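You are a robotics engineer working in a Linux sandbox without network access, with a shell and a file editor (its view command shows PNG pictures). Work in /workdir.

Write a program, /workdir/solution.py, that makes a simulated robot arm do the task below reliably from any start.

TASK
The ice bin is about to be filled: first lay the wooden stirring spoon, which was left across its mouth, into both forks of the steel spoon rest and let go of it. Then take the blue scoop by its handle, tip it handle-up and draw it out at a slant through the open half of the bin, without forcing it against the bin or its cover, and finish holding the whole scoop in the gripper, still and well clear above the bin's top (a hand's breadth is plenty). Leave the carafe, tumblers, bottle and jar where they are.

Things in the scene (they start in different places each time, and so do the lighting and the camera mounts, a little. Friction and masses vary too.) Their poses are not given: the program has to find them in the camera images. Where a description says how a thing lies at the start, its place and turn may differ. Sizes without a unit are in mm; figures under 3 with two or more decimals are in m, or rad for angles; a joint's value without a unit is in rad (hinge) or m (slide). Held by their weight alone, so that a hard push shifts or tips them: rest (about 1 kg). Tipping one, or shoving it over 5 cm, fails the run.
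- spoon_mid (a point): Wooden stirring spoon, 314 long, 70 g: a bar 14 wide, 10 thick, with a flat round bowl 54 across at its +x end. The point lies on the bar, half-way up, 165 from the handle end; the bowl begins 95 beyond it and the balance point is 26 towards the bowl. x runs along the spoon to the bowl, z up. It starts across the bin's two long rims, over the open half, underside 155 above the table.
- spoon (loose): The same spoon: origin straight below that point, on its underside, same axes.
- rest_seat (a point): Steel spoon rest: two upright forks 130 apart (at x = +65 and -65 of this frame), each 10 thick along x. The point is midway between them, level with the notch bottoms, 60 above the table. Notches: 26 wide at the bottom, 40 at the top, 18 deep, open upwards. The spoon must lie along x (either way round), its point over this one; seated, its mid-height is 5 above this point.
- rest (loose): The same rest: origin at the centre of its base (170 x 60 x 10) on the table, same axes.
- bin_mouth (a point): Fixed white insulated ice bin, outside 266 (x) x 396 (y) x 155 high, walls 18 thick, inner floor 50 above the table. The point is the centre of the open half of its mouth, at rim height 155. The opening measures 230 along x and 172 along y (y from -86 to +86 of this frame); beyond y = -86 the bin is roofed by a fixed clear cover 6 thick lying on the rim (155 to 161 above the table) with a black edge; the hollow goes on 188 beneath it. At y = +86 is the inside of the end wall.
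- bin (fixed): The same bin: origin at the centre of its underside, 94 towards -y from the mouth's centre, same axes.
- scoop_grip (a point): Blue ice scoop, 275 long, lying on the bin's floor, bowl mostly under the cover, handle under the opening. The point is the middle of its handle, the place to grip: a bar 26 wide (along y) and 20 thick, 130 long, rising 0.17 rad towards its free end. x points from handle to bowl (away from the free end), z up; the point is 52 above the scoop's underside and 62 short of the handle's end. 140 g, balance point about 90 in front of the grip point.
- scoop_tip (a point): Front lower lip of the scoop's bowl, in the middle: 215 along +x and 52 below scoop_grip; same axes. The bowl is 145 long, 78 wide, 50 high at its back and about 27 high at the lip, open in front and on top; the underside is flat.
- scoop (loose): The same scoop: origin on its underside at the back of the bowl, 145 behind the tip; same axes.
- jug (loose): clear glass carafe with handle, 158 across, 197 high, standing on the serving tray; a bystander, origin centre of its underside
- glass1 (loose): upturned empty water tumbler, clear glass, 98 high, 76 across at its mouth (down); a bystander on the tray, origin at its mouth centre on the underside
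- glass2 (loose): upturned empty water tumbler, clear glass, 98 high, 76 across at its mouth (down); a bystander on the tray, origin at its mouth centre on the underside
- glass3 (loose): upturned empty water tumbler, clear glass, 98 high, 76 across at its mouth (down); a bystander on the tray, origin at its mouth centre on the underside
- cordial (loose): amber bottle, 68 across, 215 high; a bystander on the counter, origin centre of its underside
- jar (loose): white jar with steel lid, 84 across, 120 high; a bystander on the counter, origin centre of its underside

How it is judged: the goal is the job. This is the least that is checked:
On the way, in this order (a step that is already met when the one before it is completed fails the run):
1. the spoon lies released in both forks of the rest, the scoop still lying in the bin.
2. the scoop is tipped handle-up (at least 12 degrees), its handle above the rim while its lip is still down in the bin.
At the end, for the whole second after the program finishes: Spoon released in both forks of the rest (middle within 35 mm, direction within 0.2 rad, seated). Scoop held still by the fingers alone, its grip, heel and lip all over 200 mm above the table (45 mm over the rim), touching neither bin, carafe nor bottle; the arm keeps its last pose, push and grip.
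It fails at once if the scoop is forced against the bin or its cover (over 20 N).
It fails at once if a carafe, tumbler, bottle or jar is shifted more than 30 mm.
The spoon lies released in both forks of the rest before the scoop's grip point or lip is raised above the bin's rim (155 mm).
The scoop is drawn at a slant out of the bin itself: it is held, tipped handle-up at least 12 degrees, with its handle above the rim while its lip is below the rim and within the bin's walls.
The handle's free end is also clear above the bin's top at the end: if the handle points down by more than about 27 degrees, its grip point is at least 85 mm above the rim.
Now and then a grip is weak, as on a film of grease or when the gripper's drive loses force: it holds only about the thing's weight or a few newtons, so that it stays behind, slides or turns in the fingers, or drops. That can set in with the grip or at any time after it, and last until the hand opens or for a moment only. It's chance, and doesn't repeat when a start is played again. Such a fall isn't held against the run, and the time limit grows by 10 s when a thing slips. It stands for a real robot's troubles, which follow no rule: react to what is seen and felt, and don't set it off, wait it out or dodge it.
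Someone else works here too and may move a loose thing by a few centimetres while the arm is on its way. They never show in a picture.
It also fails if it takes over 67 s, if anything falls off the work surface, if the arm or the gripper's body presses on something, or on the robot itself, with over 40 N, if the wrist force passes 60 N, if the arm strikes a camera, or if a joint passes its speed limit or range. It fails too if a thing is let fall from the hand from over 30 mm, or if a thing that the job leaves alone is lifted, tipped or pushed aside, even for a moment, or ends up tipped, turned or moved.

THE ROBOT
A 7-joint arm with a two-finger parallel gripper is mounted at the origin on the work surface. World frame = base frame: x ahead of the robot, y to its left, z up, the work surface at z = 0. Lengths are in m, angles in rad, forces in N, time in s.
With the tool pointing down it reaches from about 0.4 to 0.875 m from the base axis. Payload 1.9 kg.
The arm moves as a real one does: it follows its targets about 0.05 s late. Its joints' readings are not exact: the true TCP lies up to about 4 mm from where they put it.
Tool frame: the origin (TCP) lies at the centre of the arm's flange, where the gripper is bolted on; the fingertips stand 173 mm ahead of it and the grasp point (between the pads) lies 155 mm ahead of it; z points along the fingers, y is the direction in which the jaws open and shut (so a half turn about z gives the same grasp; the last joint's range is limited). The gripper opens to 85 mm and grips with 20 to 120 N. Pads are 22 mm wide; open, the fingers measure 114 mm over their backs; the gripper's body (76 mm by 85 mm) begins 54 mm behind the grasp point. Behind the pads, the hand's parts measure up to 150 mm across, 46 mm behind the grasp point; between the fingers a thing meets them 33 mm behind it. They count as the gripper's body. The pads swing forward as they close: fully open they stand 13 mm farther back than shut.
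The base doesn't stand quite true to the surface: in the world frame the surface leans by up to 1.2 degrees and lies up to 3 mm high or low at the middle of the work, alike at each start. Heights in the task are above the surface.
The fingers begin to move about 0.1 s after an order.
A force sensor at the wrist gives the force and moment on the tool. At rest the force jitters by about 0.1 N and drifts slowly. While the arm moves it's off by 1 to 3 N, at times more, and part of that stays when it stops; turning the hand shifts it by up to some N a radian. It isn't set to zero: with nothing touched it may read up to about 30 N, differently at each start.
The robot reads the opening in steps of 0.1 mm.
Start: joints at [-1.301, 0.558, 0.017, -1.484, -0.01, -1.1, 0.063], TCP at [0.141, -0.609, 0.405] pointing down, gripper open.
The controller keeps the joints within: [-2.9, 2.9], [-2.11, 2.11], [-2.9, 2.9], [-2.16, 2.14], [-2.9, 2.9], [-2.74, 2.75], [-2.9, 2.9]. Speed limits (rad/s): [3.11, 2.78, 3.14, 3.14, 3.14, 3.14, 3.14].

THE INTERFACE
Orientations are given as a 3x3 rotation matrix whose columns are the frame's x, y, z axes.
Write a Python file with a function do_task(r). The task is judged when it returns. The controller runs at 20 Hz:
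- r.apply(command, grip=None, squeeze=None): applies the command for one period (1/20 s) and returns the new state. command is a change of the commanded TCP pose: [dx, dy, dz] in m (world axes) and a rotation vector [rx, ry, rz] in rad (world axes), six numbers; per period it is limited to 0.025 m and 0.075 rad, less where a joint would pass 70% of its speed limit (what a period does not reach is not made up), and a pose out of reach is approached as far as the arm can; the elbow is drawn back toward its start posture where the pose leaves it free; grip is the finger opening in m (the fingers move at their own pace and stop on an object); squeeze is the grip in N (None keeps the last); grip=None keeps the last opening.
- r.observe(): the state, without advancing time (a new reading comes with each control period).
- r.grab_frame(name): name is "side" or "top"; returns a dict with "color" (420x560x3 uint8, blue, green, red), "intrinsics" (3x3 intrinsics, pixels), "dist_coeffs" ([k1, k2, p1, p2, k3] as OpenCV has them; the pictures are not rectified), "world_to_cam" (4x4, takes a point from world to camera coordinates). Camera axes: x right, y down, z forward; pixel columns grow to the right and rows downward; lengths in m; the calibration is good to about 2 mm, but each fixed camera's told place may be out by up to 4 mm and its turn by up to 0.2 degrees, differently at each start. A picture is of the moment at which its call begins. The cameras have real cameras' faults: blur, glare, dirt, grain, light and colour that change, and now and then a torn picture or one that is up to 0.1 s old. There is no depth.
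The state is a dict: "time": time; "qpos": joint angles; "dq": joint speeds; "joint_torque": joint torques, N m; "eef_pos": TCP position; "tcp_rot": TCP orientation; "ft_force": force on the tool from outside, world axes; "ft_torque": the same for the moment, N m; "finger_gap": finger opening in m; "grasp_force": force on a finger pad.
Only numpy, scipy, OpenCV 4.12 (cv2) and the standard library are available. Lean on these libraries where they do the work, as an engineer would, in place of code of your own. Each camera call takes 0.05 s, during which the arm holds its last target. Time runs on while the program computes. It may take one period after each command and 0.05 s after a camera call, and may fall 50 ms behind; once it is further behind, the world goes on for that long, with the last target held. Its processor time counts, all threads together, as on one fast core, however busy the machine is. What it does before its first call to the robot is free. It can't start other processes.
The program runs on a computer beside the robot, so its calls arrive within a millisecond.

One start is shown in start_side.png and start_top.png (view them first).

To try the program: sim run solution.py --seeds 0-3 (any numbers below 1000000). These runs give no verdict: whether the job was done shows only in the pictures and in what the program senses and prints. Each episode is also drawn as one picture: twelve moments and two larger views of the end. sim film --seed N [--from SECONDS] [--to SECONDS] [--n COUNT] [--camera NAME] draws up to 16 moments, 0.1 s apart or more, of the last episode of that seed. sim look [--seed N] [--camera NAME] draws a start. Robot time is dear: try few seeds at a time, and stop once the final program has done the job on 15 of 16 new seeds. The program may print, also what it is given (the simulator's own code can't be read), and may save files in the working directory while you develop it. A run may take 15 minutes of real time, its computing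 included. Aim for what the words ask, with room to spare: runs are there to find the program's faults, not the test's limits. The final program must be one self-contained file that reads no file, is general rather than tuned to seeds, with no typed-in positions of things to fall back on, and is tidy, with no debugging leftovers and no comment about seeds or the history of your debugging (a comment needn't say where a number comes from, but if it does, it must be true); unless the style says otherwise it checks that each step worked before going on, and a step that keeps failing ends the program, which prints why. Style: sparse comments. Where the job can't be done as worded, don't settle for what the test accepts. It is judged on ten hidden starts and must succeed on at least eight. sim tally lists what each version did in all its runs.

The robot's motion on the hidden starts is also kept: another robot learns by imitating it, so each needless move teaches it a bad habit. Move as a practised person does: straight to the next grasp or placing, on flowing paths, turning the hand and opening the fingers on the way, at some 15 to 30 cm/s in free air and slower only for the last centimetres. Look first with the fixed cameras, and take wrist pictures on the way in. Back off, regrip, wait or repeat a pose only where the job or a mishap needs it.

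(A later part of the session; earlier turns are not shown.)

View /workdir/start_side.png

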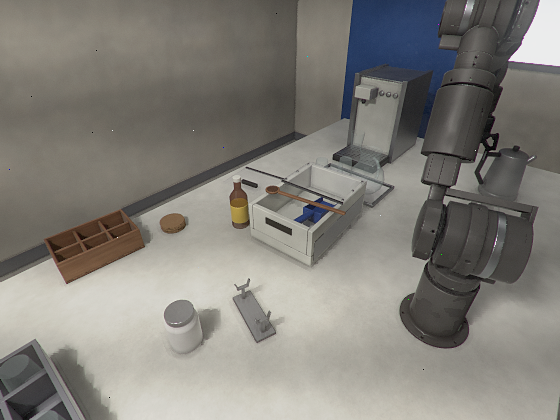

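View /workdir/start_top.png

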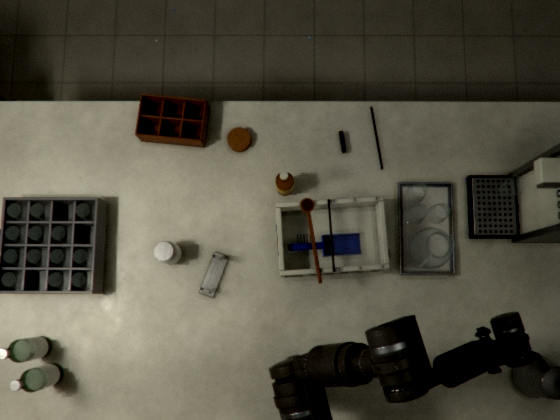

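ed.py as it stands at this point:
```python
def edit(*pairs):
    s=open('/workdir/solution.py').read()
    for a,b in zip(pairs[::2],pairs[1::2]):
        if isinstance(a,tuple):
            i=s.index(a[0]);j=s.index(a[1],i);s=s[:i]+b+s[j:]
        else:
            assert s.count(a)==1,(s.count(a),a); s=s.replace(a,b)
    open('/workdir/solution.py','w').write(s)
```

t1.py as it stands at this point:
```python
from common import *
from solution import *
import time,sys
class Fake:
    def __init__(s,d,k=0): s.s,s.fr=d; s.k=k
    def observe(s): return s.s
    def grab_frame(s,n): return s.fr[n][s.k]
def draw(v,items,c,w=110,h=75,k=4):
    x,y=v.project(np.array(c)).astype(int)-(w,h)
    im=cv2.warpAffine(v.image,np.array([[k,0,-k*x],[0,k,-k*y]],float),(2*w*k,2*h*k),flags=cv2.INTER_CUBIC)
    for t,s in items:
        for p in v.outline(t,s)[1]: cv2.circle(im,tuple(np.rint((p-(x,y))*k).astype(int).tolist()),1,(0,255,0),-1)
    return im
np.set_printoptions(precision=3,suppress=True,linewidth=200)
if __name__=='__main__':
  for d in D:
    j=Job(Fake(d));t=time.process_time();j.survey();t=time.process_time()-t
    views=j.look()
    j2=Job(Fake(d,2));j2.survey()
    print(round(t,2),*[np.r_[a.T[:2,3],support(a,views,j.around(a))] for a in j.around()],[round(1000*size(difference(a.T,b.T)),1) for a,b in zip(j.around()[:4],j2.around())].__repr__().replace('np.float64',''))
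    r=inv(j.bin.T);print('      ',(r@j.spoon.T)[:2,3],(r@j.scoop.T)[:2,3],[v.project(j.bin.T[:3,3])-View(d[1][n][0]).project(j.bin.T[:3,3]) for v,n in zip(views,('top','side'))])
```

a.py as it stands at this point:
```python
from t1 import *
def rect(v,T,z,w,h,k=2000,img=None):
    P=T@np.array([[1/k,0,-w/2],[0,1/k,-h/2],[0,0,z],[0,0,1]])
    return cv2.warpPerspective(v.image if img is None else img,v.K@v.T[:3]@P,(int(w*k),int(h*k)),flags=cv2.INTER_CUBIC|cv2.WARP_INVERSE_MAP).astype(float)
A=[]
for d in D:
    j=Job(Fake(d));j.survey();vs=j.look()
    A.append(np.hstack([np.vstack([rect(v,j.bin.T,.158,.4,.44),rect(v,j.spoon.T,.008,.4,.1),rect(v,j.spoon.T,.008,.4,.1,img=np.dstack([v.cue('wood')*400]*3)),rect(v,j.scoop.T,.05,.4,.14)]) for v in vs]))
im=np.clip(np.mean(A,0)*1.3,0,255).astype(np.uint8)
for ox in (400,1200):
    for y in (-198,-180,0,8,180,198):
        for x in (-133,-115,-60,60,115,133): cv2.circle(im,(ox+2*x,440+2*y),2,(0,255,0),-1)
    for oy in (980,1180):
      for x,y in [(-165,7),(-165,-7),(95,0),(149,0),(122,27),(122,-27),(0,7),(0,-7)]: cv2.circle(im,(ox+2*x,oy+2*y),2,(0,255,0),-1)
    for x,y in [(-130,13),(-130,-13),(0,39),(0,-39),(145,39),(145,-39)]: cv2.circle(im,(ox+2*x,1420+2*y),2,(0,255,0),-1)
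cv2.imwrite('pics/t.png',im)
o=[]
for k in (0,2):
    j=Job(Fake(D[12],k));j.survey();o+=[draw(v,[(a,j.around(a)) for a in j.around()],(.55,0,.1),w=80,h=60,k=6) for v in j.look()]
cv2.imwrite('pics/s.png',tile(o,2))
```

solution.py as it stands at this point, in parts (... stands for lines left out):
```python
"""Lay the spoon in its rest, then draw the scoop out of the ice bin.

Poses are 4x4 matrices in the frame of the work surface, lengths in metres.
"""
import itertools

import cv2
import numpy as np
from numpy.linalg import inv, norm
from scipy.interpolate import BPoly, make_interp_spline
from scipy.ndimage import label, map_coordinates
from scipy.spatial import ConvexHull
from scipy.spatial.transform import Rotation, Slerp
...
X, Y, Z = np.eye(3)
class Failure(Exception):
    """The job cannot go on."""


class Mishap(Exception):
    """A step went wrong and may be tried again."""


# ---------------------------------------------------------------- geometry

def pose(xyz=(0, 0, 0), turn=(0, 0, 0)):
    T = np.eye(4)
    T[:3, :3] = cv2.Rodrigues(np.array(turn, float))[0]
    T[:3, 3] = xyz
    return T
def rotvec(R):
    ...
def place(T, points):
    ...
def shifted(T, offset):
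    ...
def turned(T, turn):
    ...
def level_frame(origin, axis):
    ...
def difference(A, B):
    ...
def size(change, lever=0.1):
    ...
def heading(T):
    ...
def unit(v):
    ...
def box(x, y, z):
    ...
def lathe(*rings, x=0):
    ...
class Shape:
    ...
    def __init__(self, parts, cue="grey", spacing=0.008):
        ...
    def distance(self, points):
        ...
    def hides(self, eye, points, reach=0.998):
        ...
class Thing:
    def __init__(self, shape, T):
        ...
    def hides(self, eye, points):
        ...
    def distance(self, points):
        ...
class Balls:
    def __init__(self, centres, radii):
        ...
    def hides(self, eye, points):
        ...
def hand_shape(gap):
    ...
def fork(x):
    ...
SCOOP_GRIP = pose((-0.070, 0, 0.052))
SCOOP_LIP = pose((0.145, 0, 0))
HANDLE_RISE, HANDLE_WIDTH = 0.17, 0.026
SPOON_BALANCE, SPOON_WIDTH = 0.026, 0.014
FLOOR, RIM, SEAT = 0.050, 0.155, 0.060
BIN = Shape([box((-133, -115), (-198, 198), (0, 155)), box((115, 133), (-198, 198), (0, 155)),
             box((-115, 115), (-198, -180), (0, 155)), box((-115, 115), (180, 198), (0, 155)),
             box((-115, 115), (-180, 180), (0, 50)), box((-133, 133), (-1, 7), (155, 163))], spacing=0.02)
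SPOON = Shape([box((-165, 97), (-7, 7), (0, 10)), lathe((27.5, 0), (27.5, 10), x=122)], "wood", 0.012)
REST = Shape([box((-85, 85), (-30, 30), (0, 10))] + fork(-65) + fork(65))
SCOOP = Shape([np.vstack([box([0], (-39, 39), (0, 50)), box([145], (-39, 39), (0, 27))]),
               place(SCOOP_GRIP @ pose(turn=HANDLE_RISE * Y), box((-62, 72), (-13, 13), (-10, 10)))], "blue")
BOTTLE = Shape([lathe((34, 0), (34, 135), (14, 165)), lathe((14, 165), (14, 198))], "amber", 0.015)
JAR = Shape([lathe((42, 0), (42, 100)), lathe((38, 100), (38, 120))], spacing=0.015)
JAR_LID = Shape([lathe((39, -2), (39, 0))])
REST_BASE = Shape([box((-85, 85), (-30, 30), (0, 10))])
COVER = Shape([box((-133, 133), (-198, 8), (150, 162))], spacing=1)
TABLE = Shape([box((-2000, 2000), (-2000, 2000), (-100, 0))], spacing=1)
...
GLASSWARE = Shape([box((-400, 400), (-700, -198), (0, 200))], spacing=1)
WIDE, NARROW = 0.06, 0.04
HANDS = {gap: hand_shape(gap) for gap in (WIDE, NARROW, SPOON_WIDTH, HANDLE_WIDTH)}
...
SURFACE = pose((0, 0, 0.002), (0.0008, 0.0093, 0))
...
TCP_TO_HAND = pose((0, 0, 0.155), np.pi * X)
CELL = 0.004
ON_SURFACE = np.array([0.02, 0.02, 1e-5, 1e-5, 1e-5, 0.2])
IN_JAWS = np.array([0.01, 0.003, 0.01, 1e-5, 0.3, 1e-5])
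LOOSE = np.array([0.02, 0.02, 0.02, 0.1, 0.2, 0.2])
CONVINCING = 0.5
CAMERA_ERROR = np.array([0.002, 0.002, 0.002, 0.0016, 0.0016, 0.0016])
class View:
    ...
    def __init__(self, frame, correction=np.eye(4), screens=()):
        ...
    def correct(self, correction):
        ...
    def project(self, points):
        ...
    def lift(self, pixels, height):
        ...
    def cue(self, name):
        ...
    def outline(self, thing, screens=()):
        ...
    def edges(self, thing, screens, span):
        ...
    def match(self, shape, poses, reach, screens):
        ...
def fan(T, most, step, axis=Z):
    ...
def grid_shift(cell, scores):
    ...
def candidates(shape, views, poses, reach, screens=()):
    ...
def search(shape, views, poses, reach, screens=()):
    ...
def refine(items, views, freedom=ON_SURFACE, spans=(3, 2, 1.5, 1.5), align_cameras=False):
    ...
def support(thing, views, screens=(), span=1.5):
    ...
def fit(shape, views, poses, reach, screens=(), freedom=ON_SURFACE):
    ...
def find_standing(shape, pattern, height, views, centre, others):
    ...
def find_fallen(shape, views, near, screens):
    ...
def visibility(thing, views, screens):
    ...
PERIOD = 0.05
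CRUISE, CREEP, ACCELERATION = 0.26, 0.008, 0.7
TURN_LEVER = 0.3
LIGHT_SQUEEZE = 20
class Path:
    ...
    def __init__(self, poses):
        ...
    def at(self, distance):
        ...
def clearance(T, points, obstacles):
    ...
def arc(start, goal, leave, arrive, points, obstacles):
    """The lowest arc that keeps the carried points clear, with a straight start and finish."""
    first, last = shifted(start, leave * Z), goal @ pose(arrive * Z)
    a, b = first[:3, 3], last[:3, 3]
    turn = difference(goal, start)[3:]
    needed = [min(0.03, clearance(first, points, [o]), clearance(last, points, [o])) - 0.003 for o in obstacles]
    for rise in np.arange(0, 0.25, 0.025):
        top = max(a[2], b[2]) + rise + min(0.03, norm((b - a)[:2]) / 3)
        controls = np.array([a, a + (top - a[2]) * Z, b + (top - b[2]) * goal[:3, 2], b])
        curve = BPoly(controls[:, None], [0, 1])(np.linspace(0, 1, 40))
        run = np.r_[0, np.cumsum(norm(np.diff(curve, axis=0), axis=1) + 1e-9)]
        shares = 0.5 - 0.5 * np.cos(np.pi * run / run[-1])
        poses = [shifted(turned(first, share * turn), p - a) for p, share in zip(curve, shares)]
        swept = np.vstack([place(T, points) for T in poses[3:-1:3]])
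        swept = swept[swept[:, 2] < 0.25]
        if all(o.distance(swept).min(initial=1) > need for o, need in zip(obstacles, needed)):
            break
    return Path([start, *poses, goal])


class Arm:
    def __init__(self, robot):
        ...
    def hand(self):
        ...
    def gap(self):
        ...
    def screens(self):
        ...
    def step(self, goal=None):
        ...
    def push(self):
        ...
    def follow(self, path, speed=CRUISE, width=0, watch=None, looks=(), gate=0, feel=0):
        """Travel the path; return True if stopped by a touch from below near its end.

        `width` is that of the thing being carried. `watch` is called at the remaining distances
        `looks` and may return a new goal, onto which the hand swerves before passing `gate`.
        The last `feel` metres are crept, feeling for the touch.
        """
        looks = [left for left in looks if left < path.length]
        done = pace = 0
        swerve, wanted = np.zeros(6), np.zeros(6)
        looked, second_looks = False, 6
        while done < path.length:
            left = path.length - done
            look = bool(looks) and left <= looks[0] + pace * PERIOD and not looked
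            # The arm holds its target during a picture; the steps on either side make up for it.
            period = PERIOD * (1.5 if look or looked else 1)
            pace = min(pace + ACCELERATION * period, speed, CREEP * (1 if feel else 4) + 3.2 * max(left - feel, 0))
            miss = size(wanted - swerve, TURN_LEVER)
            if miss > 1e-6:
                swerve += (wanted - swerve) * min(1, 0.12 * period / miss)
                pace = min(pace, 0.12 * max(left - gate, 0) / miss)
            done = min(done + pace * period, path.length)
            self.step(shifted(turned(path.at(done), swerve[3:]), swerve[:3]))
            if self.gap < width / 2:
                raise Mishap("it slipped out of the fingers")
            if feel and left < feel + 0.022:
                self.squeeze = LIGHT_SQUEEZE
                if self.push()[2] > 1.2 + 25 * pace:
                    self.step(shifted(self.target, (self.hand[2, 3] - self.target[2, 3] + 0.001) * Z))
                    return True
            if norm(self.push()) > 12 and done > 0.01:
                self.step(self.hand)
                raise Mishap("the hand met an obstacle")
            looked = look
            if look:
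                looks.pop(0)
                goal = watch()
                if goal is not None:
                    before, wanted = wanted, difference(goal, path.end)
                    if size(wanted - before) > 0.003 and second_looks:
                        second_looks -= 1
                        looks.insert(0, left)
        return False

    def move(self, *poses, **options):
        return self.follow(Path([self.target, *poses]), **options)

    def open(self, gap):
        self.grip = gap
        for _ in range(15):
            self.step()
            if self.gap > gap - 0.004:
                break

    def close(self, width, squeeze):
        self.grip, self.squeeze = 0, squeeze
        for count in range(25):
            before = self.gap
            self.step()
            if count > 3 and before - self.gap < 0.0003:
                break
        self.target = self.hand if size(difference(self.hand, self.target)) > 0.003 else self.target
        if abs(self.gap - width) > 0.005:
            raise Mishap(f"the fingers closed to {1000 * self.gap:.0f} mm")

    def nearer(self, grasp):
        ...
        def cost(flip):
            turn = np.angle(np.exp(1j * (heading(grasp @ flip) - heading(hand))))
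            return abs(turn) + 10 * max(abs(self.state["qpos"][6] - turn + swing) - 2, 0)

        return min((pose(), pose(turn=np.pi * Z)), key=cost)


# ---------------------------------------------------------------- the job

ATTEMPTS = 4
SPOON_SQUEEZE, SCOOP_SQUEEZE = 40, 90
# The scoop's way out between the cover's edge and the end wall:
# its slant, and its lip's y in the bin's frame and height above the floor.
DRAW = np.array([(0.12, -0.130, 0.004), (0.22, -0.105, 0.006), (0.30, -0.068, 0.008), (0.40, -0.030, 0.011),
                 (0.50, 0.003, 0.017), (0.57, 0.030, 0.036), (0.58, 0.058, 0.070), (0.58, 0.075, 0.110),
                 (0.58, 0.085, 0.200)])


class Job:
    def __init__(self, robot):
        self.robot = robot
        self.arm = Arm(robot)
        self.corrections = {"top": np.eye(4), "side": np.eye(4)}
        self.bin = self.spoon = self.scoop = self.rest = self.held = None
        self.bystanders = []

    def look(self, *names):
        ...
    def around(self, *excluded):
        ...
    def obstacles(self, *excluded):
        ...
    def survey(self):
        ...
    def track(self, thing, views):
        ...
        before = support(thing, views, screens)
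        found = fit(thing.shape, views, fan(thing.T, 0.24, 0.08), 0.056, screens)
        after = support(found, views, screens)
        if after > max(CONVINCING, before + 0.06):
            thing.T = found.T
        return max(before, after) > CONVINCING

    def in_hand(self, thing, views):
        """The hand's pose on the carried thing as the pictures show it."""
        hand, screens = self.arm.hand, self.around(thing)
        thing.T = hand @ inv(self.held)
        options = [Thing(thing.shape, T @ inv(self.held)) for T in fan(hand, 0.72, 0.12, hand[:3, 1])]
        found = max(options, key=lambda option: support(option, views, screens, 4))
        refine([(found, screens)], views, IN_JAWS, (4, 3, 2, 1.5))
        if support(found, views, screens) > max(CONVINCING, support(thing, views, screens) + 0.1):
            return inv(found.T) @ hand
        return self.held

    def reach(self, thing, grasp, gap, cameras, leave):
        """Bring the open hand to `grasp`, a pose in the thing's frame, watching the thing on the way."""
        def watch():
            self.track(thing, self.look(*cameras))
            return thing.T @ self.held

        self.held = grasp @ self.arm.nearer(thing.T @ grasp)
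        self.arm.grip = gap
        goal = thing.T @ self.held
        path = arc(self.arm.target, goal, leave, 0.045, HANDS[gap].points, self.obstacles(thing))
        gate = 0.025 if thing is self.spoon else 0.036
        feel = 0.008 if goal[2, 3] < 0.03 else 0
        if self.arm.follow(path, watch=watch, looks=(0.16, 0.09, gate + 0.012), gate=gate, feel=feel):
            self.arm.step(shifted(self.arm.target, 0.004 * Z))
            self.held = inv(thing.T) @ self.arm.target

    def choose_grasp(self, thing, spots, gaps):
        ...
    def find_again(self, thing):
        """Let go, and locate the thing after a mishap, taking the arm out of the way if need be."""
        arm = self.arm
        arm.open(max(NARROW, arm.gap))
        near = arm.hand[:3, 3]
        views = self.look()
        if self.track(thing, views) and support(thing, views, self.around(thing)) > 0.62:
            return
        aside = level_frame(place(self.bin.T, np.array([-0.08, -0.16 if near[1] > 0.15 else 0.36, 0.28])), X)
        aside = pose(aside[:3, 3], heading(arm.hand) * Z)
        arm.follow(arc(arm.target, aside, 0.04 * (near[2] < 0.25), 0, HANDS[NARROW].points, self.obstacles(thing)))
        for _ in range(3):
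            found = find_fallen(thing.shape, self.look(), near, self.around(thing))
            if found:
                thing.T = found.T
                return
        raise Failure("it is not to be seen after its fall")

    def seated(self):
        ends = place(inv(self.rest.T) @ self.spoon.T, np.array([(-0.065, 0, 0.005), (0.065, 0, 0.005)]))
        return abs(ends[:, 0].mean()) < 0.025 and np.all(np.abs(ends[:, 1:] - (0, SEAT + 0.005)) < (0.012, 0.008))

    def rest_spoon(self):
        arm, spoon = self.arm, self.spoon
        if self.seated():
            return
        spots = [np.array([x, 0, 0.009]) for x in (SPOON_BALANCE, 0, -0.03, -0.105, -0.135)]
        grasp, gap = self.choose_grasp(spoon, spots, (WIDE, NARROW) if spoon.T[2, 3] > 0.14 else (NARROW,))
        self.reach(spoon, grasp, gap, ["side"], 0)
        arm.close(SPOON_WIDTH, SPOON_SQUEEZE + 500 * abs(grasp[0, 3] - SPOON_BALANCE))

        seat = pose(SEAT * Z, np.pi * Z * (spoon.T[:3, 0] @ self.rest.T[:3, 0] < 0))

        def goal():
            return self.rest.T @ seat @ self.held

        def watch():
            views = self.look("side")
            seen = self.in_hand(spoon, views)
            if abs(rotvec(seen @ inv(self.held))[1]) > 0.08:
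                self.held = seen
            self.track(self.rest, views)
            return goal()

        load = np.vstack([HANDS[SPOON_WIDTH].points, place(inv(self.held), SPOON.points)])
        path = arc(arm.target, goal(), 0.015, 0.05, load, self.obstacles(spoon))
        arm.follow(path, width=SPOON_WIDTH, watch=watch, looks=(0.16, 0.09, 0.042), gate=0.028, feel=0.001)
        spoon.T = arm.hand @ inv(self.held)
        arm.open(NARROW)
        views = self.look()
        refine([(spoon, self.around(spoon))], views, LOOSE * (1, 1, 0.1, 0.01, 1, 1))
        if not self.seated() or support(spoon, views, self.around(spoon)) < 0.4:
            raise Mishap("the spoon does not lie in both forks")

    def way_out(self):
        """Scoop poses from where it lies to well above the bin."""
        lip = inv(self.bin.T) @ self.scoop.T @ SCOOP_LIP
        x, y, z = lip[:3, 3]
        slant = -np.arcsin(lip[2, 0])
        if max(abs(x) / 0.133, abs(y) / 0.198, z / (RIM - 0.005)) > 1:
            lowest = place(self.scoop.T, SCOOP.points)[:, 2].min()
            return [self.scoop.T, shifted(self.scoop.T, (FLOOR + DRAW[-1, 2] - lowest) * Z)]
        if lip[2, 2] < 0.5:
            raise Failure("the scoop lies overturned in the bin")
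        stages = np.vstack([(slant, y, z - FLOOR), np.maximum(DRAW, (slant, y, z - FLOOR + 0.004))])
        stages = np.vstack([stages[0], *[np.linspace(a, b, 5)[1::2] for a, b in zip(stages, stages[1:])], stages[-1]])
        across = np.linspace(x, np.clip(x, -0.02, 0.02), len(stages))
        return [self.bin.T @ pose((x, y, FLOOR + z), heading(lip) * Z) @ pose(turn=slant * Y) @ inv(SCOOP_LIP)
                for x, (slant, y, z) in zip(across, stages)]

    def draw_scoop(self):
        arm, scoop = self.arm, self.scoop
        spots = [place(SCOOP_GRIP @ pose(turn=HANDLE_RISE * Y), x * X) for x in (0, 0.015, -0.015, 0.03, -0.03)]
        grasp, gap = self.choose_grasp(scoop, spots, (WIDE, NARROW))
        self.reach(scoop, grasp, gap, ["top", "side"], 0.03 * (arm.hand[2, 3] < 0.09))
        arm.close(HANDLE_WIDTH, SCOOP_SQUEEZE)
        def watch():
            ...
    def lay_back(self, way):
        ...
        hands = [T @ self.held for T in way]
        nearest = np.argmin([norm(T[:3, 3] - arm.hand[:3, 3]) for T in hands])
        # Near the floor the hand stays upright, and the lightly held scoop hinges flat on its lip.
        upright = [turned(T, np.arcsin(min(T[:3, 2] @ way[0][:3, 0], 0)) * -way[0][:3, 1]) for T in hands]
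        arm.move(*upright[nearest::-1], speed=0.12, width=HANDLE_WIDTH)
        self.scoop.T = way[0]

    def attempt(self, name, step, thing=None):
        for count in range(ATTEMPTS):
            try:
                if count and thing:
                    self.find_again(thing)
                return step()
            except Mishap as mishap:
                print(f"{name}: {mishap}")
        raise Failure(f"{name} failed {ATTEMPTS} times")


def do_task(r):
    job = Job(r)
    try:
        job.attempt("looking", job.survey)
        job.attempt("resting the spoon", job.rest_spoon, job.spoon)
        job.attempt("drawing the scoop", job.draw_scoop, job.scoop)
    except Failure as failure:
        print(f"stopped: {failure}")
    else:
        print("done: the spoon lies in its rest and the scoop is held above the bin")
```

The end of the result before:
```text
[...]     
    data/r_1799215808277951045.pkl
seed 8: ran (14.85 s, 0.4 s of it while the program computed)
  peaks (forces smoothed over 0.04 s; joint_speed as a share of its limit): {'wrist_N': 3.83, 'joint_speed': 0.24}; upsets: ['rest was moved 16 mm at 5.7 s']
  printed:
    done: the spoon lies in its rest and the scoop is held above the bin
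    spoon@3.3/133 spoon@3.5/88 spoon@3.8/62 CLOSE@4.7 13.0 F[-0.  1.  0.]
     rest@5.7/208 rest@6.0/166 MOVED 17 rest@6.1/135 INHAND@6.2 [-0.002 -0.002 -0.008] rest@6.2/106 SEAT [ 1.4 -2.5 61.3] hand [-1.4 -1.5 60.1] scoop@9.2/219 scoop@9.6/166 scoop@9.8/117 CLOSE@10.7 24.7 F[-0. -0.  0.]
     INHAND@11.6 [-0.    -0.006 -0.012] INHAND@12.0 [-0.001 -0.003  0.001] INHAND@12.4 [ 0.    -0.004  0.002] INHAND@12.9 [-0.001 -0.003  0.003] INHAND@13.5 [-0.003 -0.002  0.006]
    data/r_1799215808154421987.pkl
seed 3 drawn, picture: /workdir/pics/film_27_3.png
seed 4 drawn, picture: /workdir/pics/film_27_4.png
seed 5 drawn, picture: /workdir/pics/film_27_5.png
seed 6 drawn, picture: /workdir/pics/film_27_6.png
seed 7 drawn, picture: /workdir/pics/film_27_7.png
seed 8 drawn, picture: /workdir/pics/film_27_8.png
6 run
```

```bash
cd /workdir; python3 - <<'E'
from ed import edit
edit(("                 (0.50, 0.003","\n\nclass Job"),"""                 (0.50, 0.002, 0.016), (0.60, 0.027, 0.030), (0.66, 0.046, 0.060), (0.68, 0.056, 0.100),
                 (0.68, 0.056, 0.195)])
""",
'''        self.bin = self.spoon = self.scoop = self.rest = self.held = None
        self.bystanders = []
''','''        self.bin = self.spoon = self.scoop = self.rest = None
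        self.bystanders = []
        self.held = None  # the hand's pose in the frame of the thing it grasps
''',
"    def in_hand(self",'''    def keep_sight(self, thing, views):
        return self.track(thing, views) or self.track(thing, self.look())

    def in_hand(self''',
("        if support(found, views, screens) > max(CONVINCING, support","    def reach("),'''        before, after = support(thing, views, screens), support(found, views, screens)
        if after > max(CONVINCING, before + 0.1):
            return inv(found.T) @ hand
        return self.held if max(before, after) > CONVINCING else None

    def has_turned(self, thing, views):
        """Whether the carried thing has turned in the fingers; if so, the grasp is brought up to date."""
        def agrees(seen):
            return abs(rotvec(seen @ inv(self.held))[1]) < 0.14

        seen = self.in_hand(thing, views)
        if seen is not None and agrees(seen):
            return False
        seen = self.in_hand(thing, self.look())
        if seen is None or agrees(seen):
            return False
        self.held = seen
        thing.T = self.arm.hand @ inv(seen)
        return True

''',
"self.track(thing, self.look(*cameras))","self.keep_sight(thing, self.look(*cameras))",
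'''    first, last = shifted(start, leave * Z)''','''    offset = (inv(goal) @ start)[:3, 3]
    if norm(offset[:2] / (0.02, 0.008)) < 1 and abs(difference(goal, start)[5]) < 0.15:
        return Path([start, goal])
    first, last = shifted(start, leave * Z)''',
'''        arm.open(max(NARROW, arm.gap))
''','''        arm.open(max(NARROW, arm.gap))
        arm.wait(0.3)
''',
'''        aside = level_frame(place(self.bin.T, np.array([-0.08, -0.16 if near[1] > 0.15 else 0.36, 0.28])), X)
        aside = pose(aside[:3, 3], heading(arm.hand) * Z)
''','''        aside = pose(turn=-0.5 * Z) @ pose((*near[:2], 0.27), heading(arm.hand) * Z)
        if thing is self.scoop:
            aside[:3, 3] = place(self.bin.T, np.array([0, -0.22, 0.28]))
''',
"    def open(self, gap):",'''    def wait(self, seconds):
        for _ in range(round(seconds / PERIOD)):
            self.step()

    def holds(self, width):
        return self.grip == 0 and abs(self.gap - width) < 0.005

    def open(self, gap):''',
"        if abs(self.gap - width) > 0.005:\n","        if not self.holds(width):\n",
("    def rest_spoon(","    def way_out("),'''    def rest_spoon(self):
        arm, spoon = self.arm, self.spoon
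        if self.seated():
            return
        spots = [np.array([x, 0, 0.005]) for x in (SPOON_BALANCE, 0, -0.03, -0.105, -0.135)]
        spots = [spot + 0.004 * spoon.T[2, :3] for spot in spots]
        grasp, gap = self.choose_grasp(spoon, spots, (WIDE, NARROW) if spoon.T[2, 3] > 0.14 else (NARROW,))
        self.reach(spoon, grasp, gap, ["side"], 0.03 * (arm.hand[2, 3] < spoon.T[2, 3] + 0.03))
        arm.close(SPOON_WIDTH, min(SPOON_SQUEEZE + 600 * abs(grasp[0, 3] - SPOON_BALANCE), 120))
        self.carry_spoon()
        arm.open(NARROW)
        views = self.look()
        refine([(spoon, self.around(spoon))], views, LOOSE * (1, 1, 0.1, 0.01, 1, 1))
        if not self.seated() or support(spoon, views, self.around(spoon)) < 0.4:
            raise Mishap("the spoon does not lie in both forks")

    def carry_spoon(self):
        arm, spoon = self.arm, self.spoon
        end_for_end = spoon.T[:3, 0] @ self.rest.T[:3, 0] < 0
        seat = pose((SEAT + 0.005) * Z, np.pi * end_for_end * Z)
        seat = seat @ pose(turn=np.pi * (spoon.T[2, 2] < 0) * X) @ pose(-0.005 * Z)

        def goal():
            return self.rest.T @ seat @ self.held

        def watch():
            views = self.look("side")
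            self.has_turned(spoon, views)
            self.keep_sight(self.rest, views)
            return goal()

        load = np.vstack([HANDS[SPOON_WIDTH].points, place(inv(self.held), SPOON.points)])
        for again in range(ATTEMPTS):
            if again:
                arm.move(shifted(arm.target, 0.035 * Z), width=SPOON_WIDTH)
                views = self.look()
                seen = self.in_hand(spoon, views)
                self.held = self.held if seen is None else seen
                self.track(self.rest, views)
            path = arc(arm.target, goal(), 0.015 * (not again), 0.045, load, self.obstacles(spoon))
            with contextlib.suppress(Bump):
                arm.follow(path, width=SPOON_WIDTH, watch=watch, looks=(0.16, 0.09, 0.042), gate=0.028, feel=0.001)
            spoon.T = arm.hand @ inv(self.held)
            if norm(difference(arm.hand, goal())[:3]) < 0.014:
                return
            print("the spoon was stopped short of its seat")
        raise Failure("the spoon will not go down into the forks")

''',
"# ---------------------------------------------------------------- geometry",'''class Bump(Mishap):
    """The hand or its load met something."""


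# ---------------------------------------------------------------- geometry''',
'raise Mishap("the hand met an obstacle")','raise Bump("the hand met an obstacle")',
'''                self.step(self.hand)
                raise''','''                self.step(shifted(self.hand, 0.002 * unit(self.push())))
                raise''',
"import itertools","import contextlib\nimport itertools",
("        def watch():\n            for cameras in","    def attempt("),'''        way, grasp = self.way_out(), self.held

        def watch():
            if self.has_turned(scoop, self.look("side")):
                raise Mishap("the scoop turned in the fingers")

        for tries_left in (2, 1, 0):
            try:
                path = Path([arm.target] + [T @ self.held for T in self.way_out()[1:]])
                arm.follow(path, 0.17, HANDLE_WIDTH, watch, np.arange(path.length - 0.16, 0.03, -0.07))
                arm.wait(0.15)
                watch()
                arm.step()
                if not arm.holds(HANDLE_WIDTH):
                    raise Mishap("it slipped out of the fingers")
                return
            except Mishap as mishap:
                scoop.T = arm.hand @ inv(self.held)
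                hangs_free = clearance(scoop.T, SCOOP.points, [self.bin]) > 0.012 and not isinstance(mishap, Bump)
                turned_little = abs(rotvec(self.held @ inv(grasp))[1]) < 0.33
                if arm.holds(HANDLE_WIDTH) and hangs_free and turned_little and tries_left:
                    continue
                scoop.T = way[0]
                if arm.holds(HANDLE_WIDTH):
                    self.lay_back(way)
                raise

    def lay_back(self, way):
        """Return a badly held scoop along its way out."""
        arm = self.arm
        hands = [T @ self.held for T in way]
        hands = hands[np.argmin([norm(T[:3, 3] - arm.hand[:3, 3]) for T in hands])::-1]
        # The hand leans back only a little; lower down, the lightly held scoop hinges flat on its lip.
        ahead, across = pose(turn=heading(way[0]) * Z)[:3, :2].T
        excess = [max(-np.arcsin(T[:3, 2] @ ahead) - 0.28, 0) for T in hands]
        free = [T for T, lean in zip(hands, excess) if lean < 0.03]
        hinged = [turned(T, lean * across) for T, lean in zip(hands, excess) if lean >= 0.03]
        if free:
            arm.move(*free, speed=0.17, width=HANDLE_WIDTH, feel=0 if hinged else 0.001)
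        if hinged:
            arm.squeeze = LIGHT_SQUEEZE
            arm.move(*hinged, speed=0.08, width=HANDLE_WIDTH, feel=0.001)

    def confirm(self):
        for cameras in (["side"], ["top", "side"], ["top", "side"]):
            views = self.look(*cameras)
            if self.in_hand(self.scoop, views) is not None and self.track(self.spoon, views) and self.seated():
                return
        raise Failure("the last pictures do not show both the spoon in its rest and the scoop in the hand")

''',
"job.draw_scoop, job.scoop)\n","job.draw_scoop, job.scoop)\n        job.confirm()\n")
E
cat > mk.sh <<'E'
# mk.sh name closeIndex delay duration gap : loosen the fingers once, for testing recovery
cat solution.py devtail.py > $1.py
cat >> $1.py <<F
def INJECT(s,grip,squeeze):
    if grip==0 and len(s.t_close)==$2 and $3<=s.now()-s.t_close[-1]<$3+$4: return $5,squeeze
    return grip,squeeze
F
E
sh mk.sh inj1 1 1.5 0.3 0.03; sh mk.sh inj2 2 0.5 99 0.0259; sh mk.sh inj3 2 2.8 0.4 0.04
sim run inj1.py --seeds 9; sim run inj2.py --seeds 10; sim run inj3.py --seeds 11
```

```text
seed 9: ran (22.96 s, 0.71 s of it while the program computed)
  peaks (forces smoothed over 0.04 s; joint_speed as a share of its limit): {'wrist_N': 7.8, 'joint_speed': 0.5}; upsets: ['rest was moved 22 mm at 6.3 s']
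  printed:
    resting the spoon: it slipped out of the fingers
    refound 6.2-9.2 [-0.084  0.333  0.002] [-0.044  0.019  0.075]
    done: the spoon lies in its rest and the scoop is held above the bin
    spoon@3.2/136 spoon@3.4/91 spoon@3.7/59 CLOSE@4.6 13.0 F[-0. -0.  0.]
     spoon@7.0/356 UNSEEN spoon@10.2/189 spoon@10.4/125 spoon@10.8/65 CLOSE@12.8 12.5 F[ 0. -0. -1.]
     INHAND@13.7 [-0.002  0.004  0.007] rest@13.7/173 MOVED 22 rest@13.8/162 rest@13.9/148 rest@14.1/134 SEAT [ 0.7  1.3 62.8] hand [ 0.5 -2.3 63.2] scoop@17.4/221 scoop@17.7/164 scoop@17.9/123 CLOSE@18.8 24.7 F[2. 1. 4.]
     INHAND@19.9 [-0.002  0.003 -0.012] INHAND@20.3 [-0.002  0.006  0.001] INHAND@20.8 [-0.004  0.006  0.014] INHAND@21.5 [-0.006  0.005  0.006] INHAND@21.6 [-0.006  0.005  0.006] spoon@21.6/515 SEAT [ 0.7  1.3 62.8] hand [ 123.  -367.9  337.5]
    data/r_1799215880964635625.pkl
seed 9 drawn, picture: /workdir/pics/film_28_9.png
1 run
seed 10: ran (15.07 s, 0.53 s of it while the program computed)
  peaks (forces smoothed over 0.04 s; joint_speed as a share of its limit): {'wrist_N': 8.31, 'joint_speed': 0.49}
  printed:
    done: the spoon lies in its rest and the scoop is held above the bin
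    spoon@3.4/136 spoon@3.6/90 spoon@3.8/62 CLOSE@4.7 13.1 F[-1. -1.  2.]
     INHAND@5.9 [-0.007  0.003 -0.008] rest@5.9/212 MOVED 5 rest@6.1/192 INHAND@6.2 unseen INHAND@6.3 [-0.005  0.     0.016] rest@6.4/145 rest@6.6/125 SEAT [ 6.3  0.6 59.9] hand [ 2.7 -0.6 61.2] scoop@9.5/219 scoop@9.8/163 scoop@10.1/124 CLOSE@10.9 24.7 F[1. 2. 6.]
     INHAND@12.0 [-0.002  0.003 -0.025] INHAND@12.4 [-0.003  0.002 -0.079] INHAND@12.9 [-0.002  0.005 -0.049] INHAND@13.6 [-0.004  0.003 -0.071] INHAND@13.7 [-0.005  0.003 -0.075] spoon@13.7/441 SEAT [ 6.3  0.6 59.9] hand [  41.2 -265.4  337.9]
    data/r_1799215898000801430.pkl
seed 10 drawn, picture: /workdir/pics/film_29_10.png
1 run
seed 11: ran (23.69 s, 0.79 s of it while the program computed)
  peaks (forces smoothed over 0.04 s; joint_speed as a share of its limit): {'wrist_N': 11.1, 'joint_speed': 0.46}
  printed:
    drawing the scoop: it slipped out of the fingers
    refound 14.0-17.2 [-0.016  0.095  0.09 ] [-1.699  0.371  0.077]
    done: the spoon lies in its rest and the scoop is held above the bin
    spoon@3.2/145 spoon@3.5/89 spoon@3.7/61 CLOSE@4.6 13.0 F[-1.  1. -0.]
     rest@6.4/228 INHAND@6.6 [-0.003 -0.001 -0.016] rest@6.6/173 rest@6.8/130 SEAT [ 2.1 -1.3 60.9] hand [ 0.9 -0.9 60.2] scoop@9.8/220 scoop@10.1/168 scoop@10.3/133 CLOSE@11.2 24.6 F[2. 1. 6.]
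     INHAND@13.9 unseen INHAND@14.0 unseen scoop@14.5/402 UNSEEN scoop@18.5/187 scoop@18.8/151 scoop@19.0/126 CLOSE@20.0 23.7 F[ 1. -1.  6.]
     INHAND@21.1 [-0.     0.01   0.075] INHAND@21.5 [0.    0.013 0.11 ] INHAND@22.2 [0.002 0.013 0.132] INHAND@22.3 [0.003 0.013 0.131] spoon@22.3/447 SEAT [ 2.1 -1.3 60.9] hand [ -84.2 -272.5  337.9]
    data/r_1799215926190520603.pkl
seed 11 drawn, picture: /workdir/pics/film_30_11.png
1 run
```

View /workdir/pics/film_30_11.png

```bash
cd /workdir; cat > rp.py <<'E'
from t1 import *
def load(name): return pickle.load(open(glob.glob('data/r_*%s*'%name)[0],'rb'))
def job_at(fr,e,nviews=2):
    what,t,n,Ts,corr,held=e
    j=Job(Fake((fr[n-1][1],None)));th=[Thing(s,T) for s,T in zip((BIN,SPOON,SCOOP,REST,BOTTLE,JAR),Ts)]
    j.bin,j.spoon,j.scoop,j.rest,*j.bystanders=th;j.corrections=corr;j.held=held
    vs=[]
    for nm,st,f in fr[n-nviews:n]:
        if fr[n-1][1]['time']-st['time']<.09: j.arm.state=st;vs.append(View(f,corr[nm],j.arm.screens()))
    return j,vs
if __name__=='__main__':
    o=[]
    for a in sys.argv[1:]:
        name,t0,t1=a.split(':');log,fr,ev=load(name)
        for e in ev:
            if float(t0)<=e[1]<=float(t1) and ' ' in e[0] and e[0][:4]!='find':
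                j,vs=job_at(fr,e);th=getattr(j,e[0].split()[1])
                if e[0][:4]=='hand': th.T=j.arm.hand@inv(j.held)
                for v in vs:
                    im=draw(v,[(th,j.around(th))],th.T[:3,3],w=80,h=60,k=3);cv2.putText(im,'%s %.2f s=%.2f'%(e[0],e[1],support(th,[v],j.around(th))),(5,18),0,.6,(0,255,255),2);o.append(im)
    cv2.imwrite('pics/s.png',tile(o,4))
E
python3 rp.py 26190520603:13.8:22.25 98000801430:6.1:6.45 92243971087:6.1:6.6
```

View /workdir/pics/s.png

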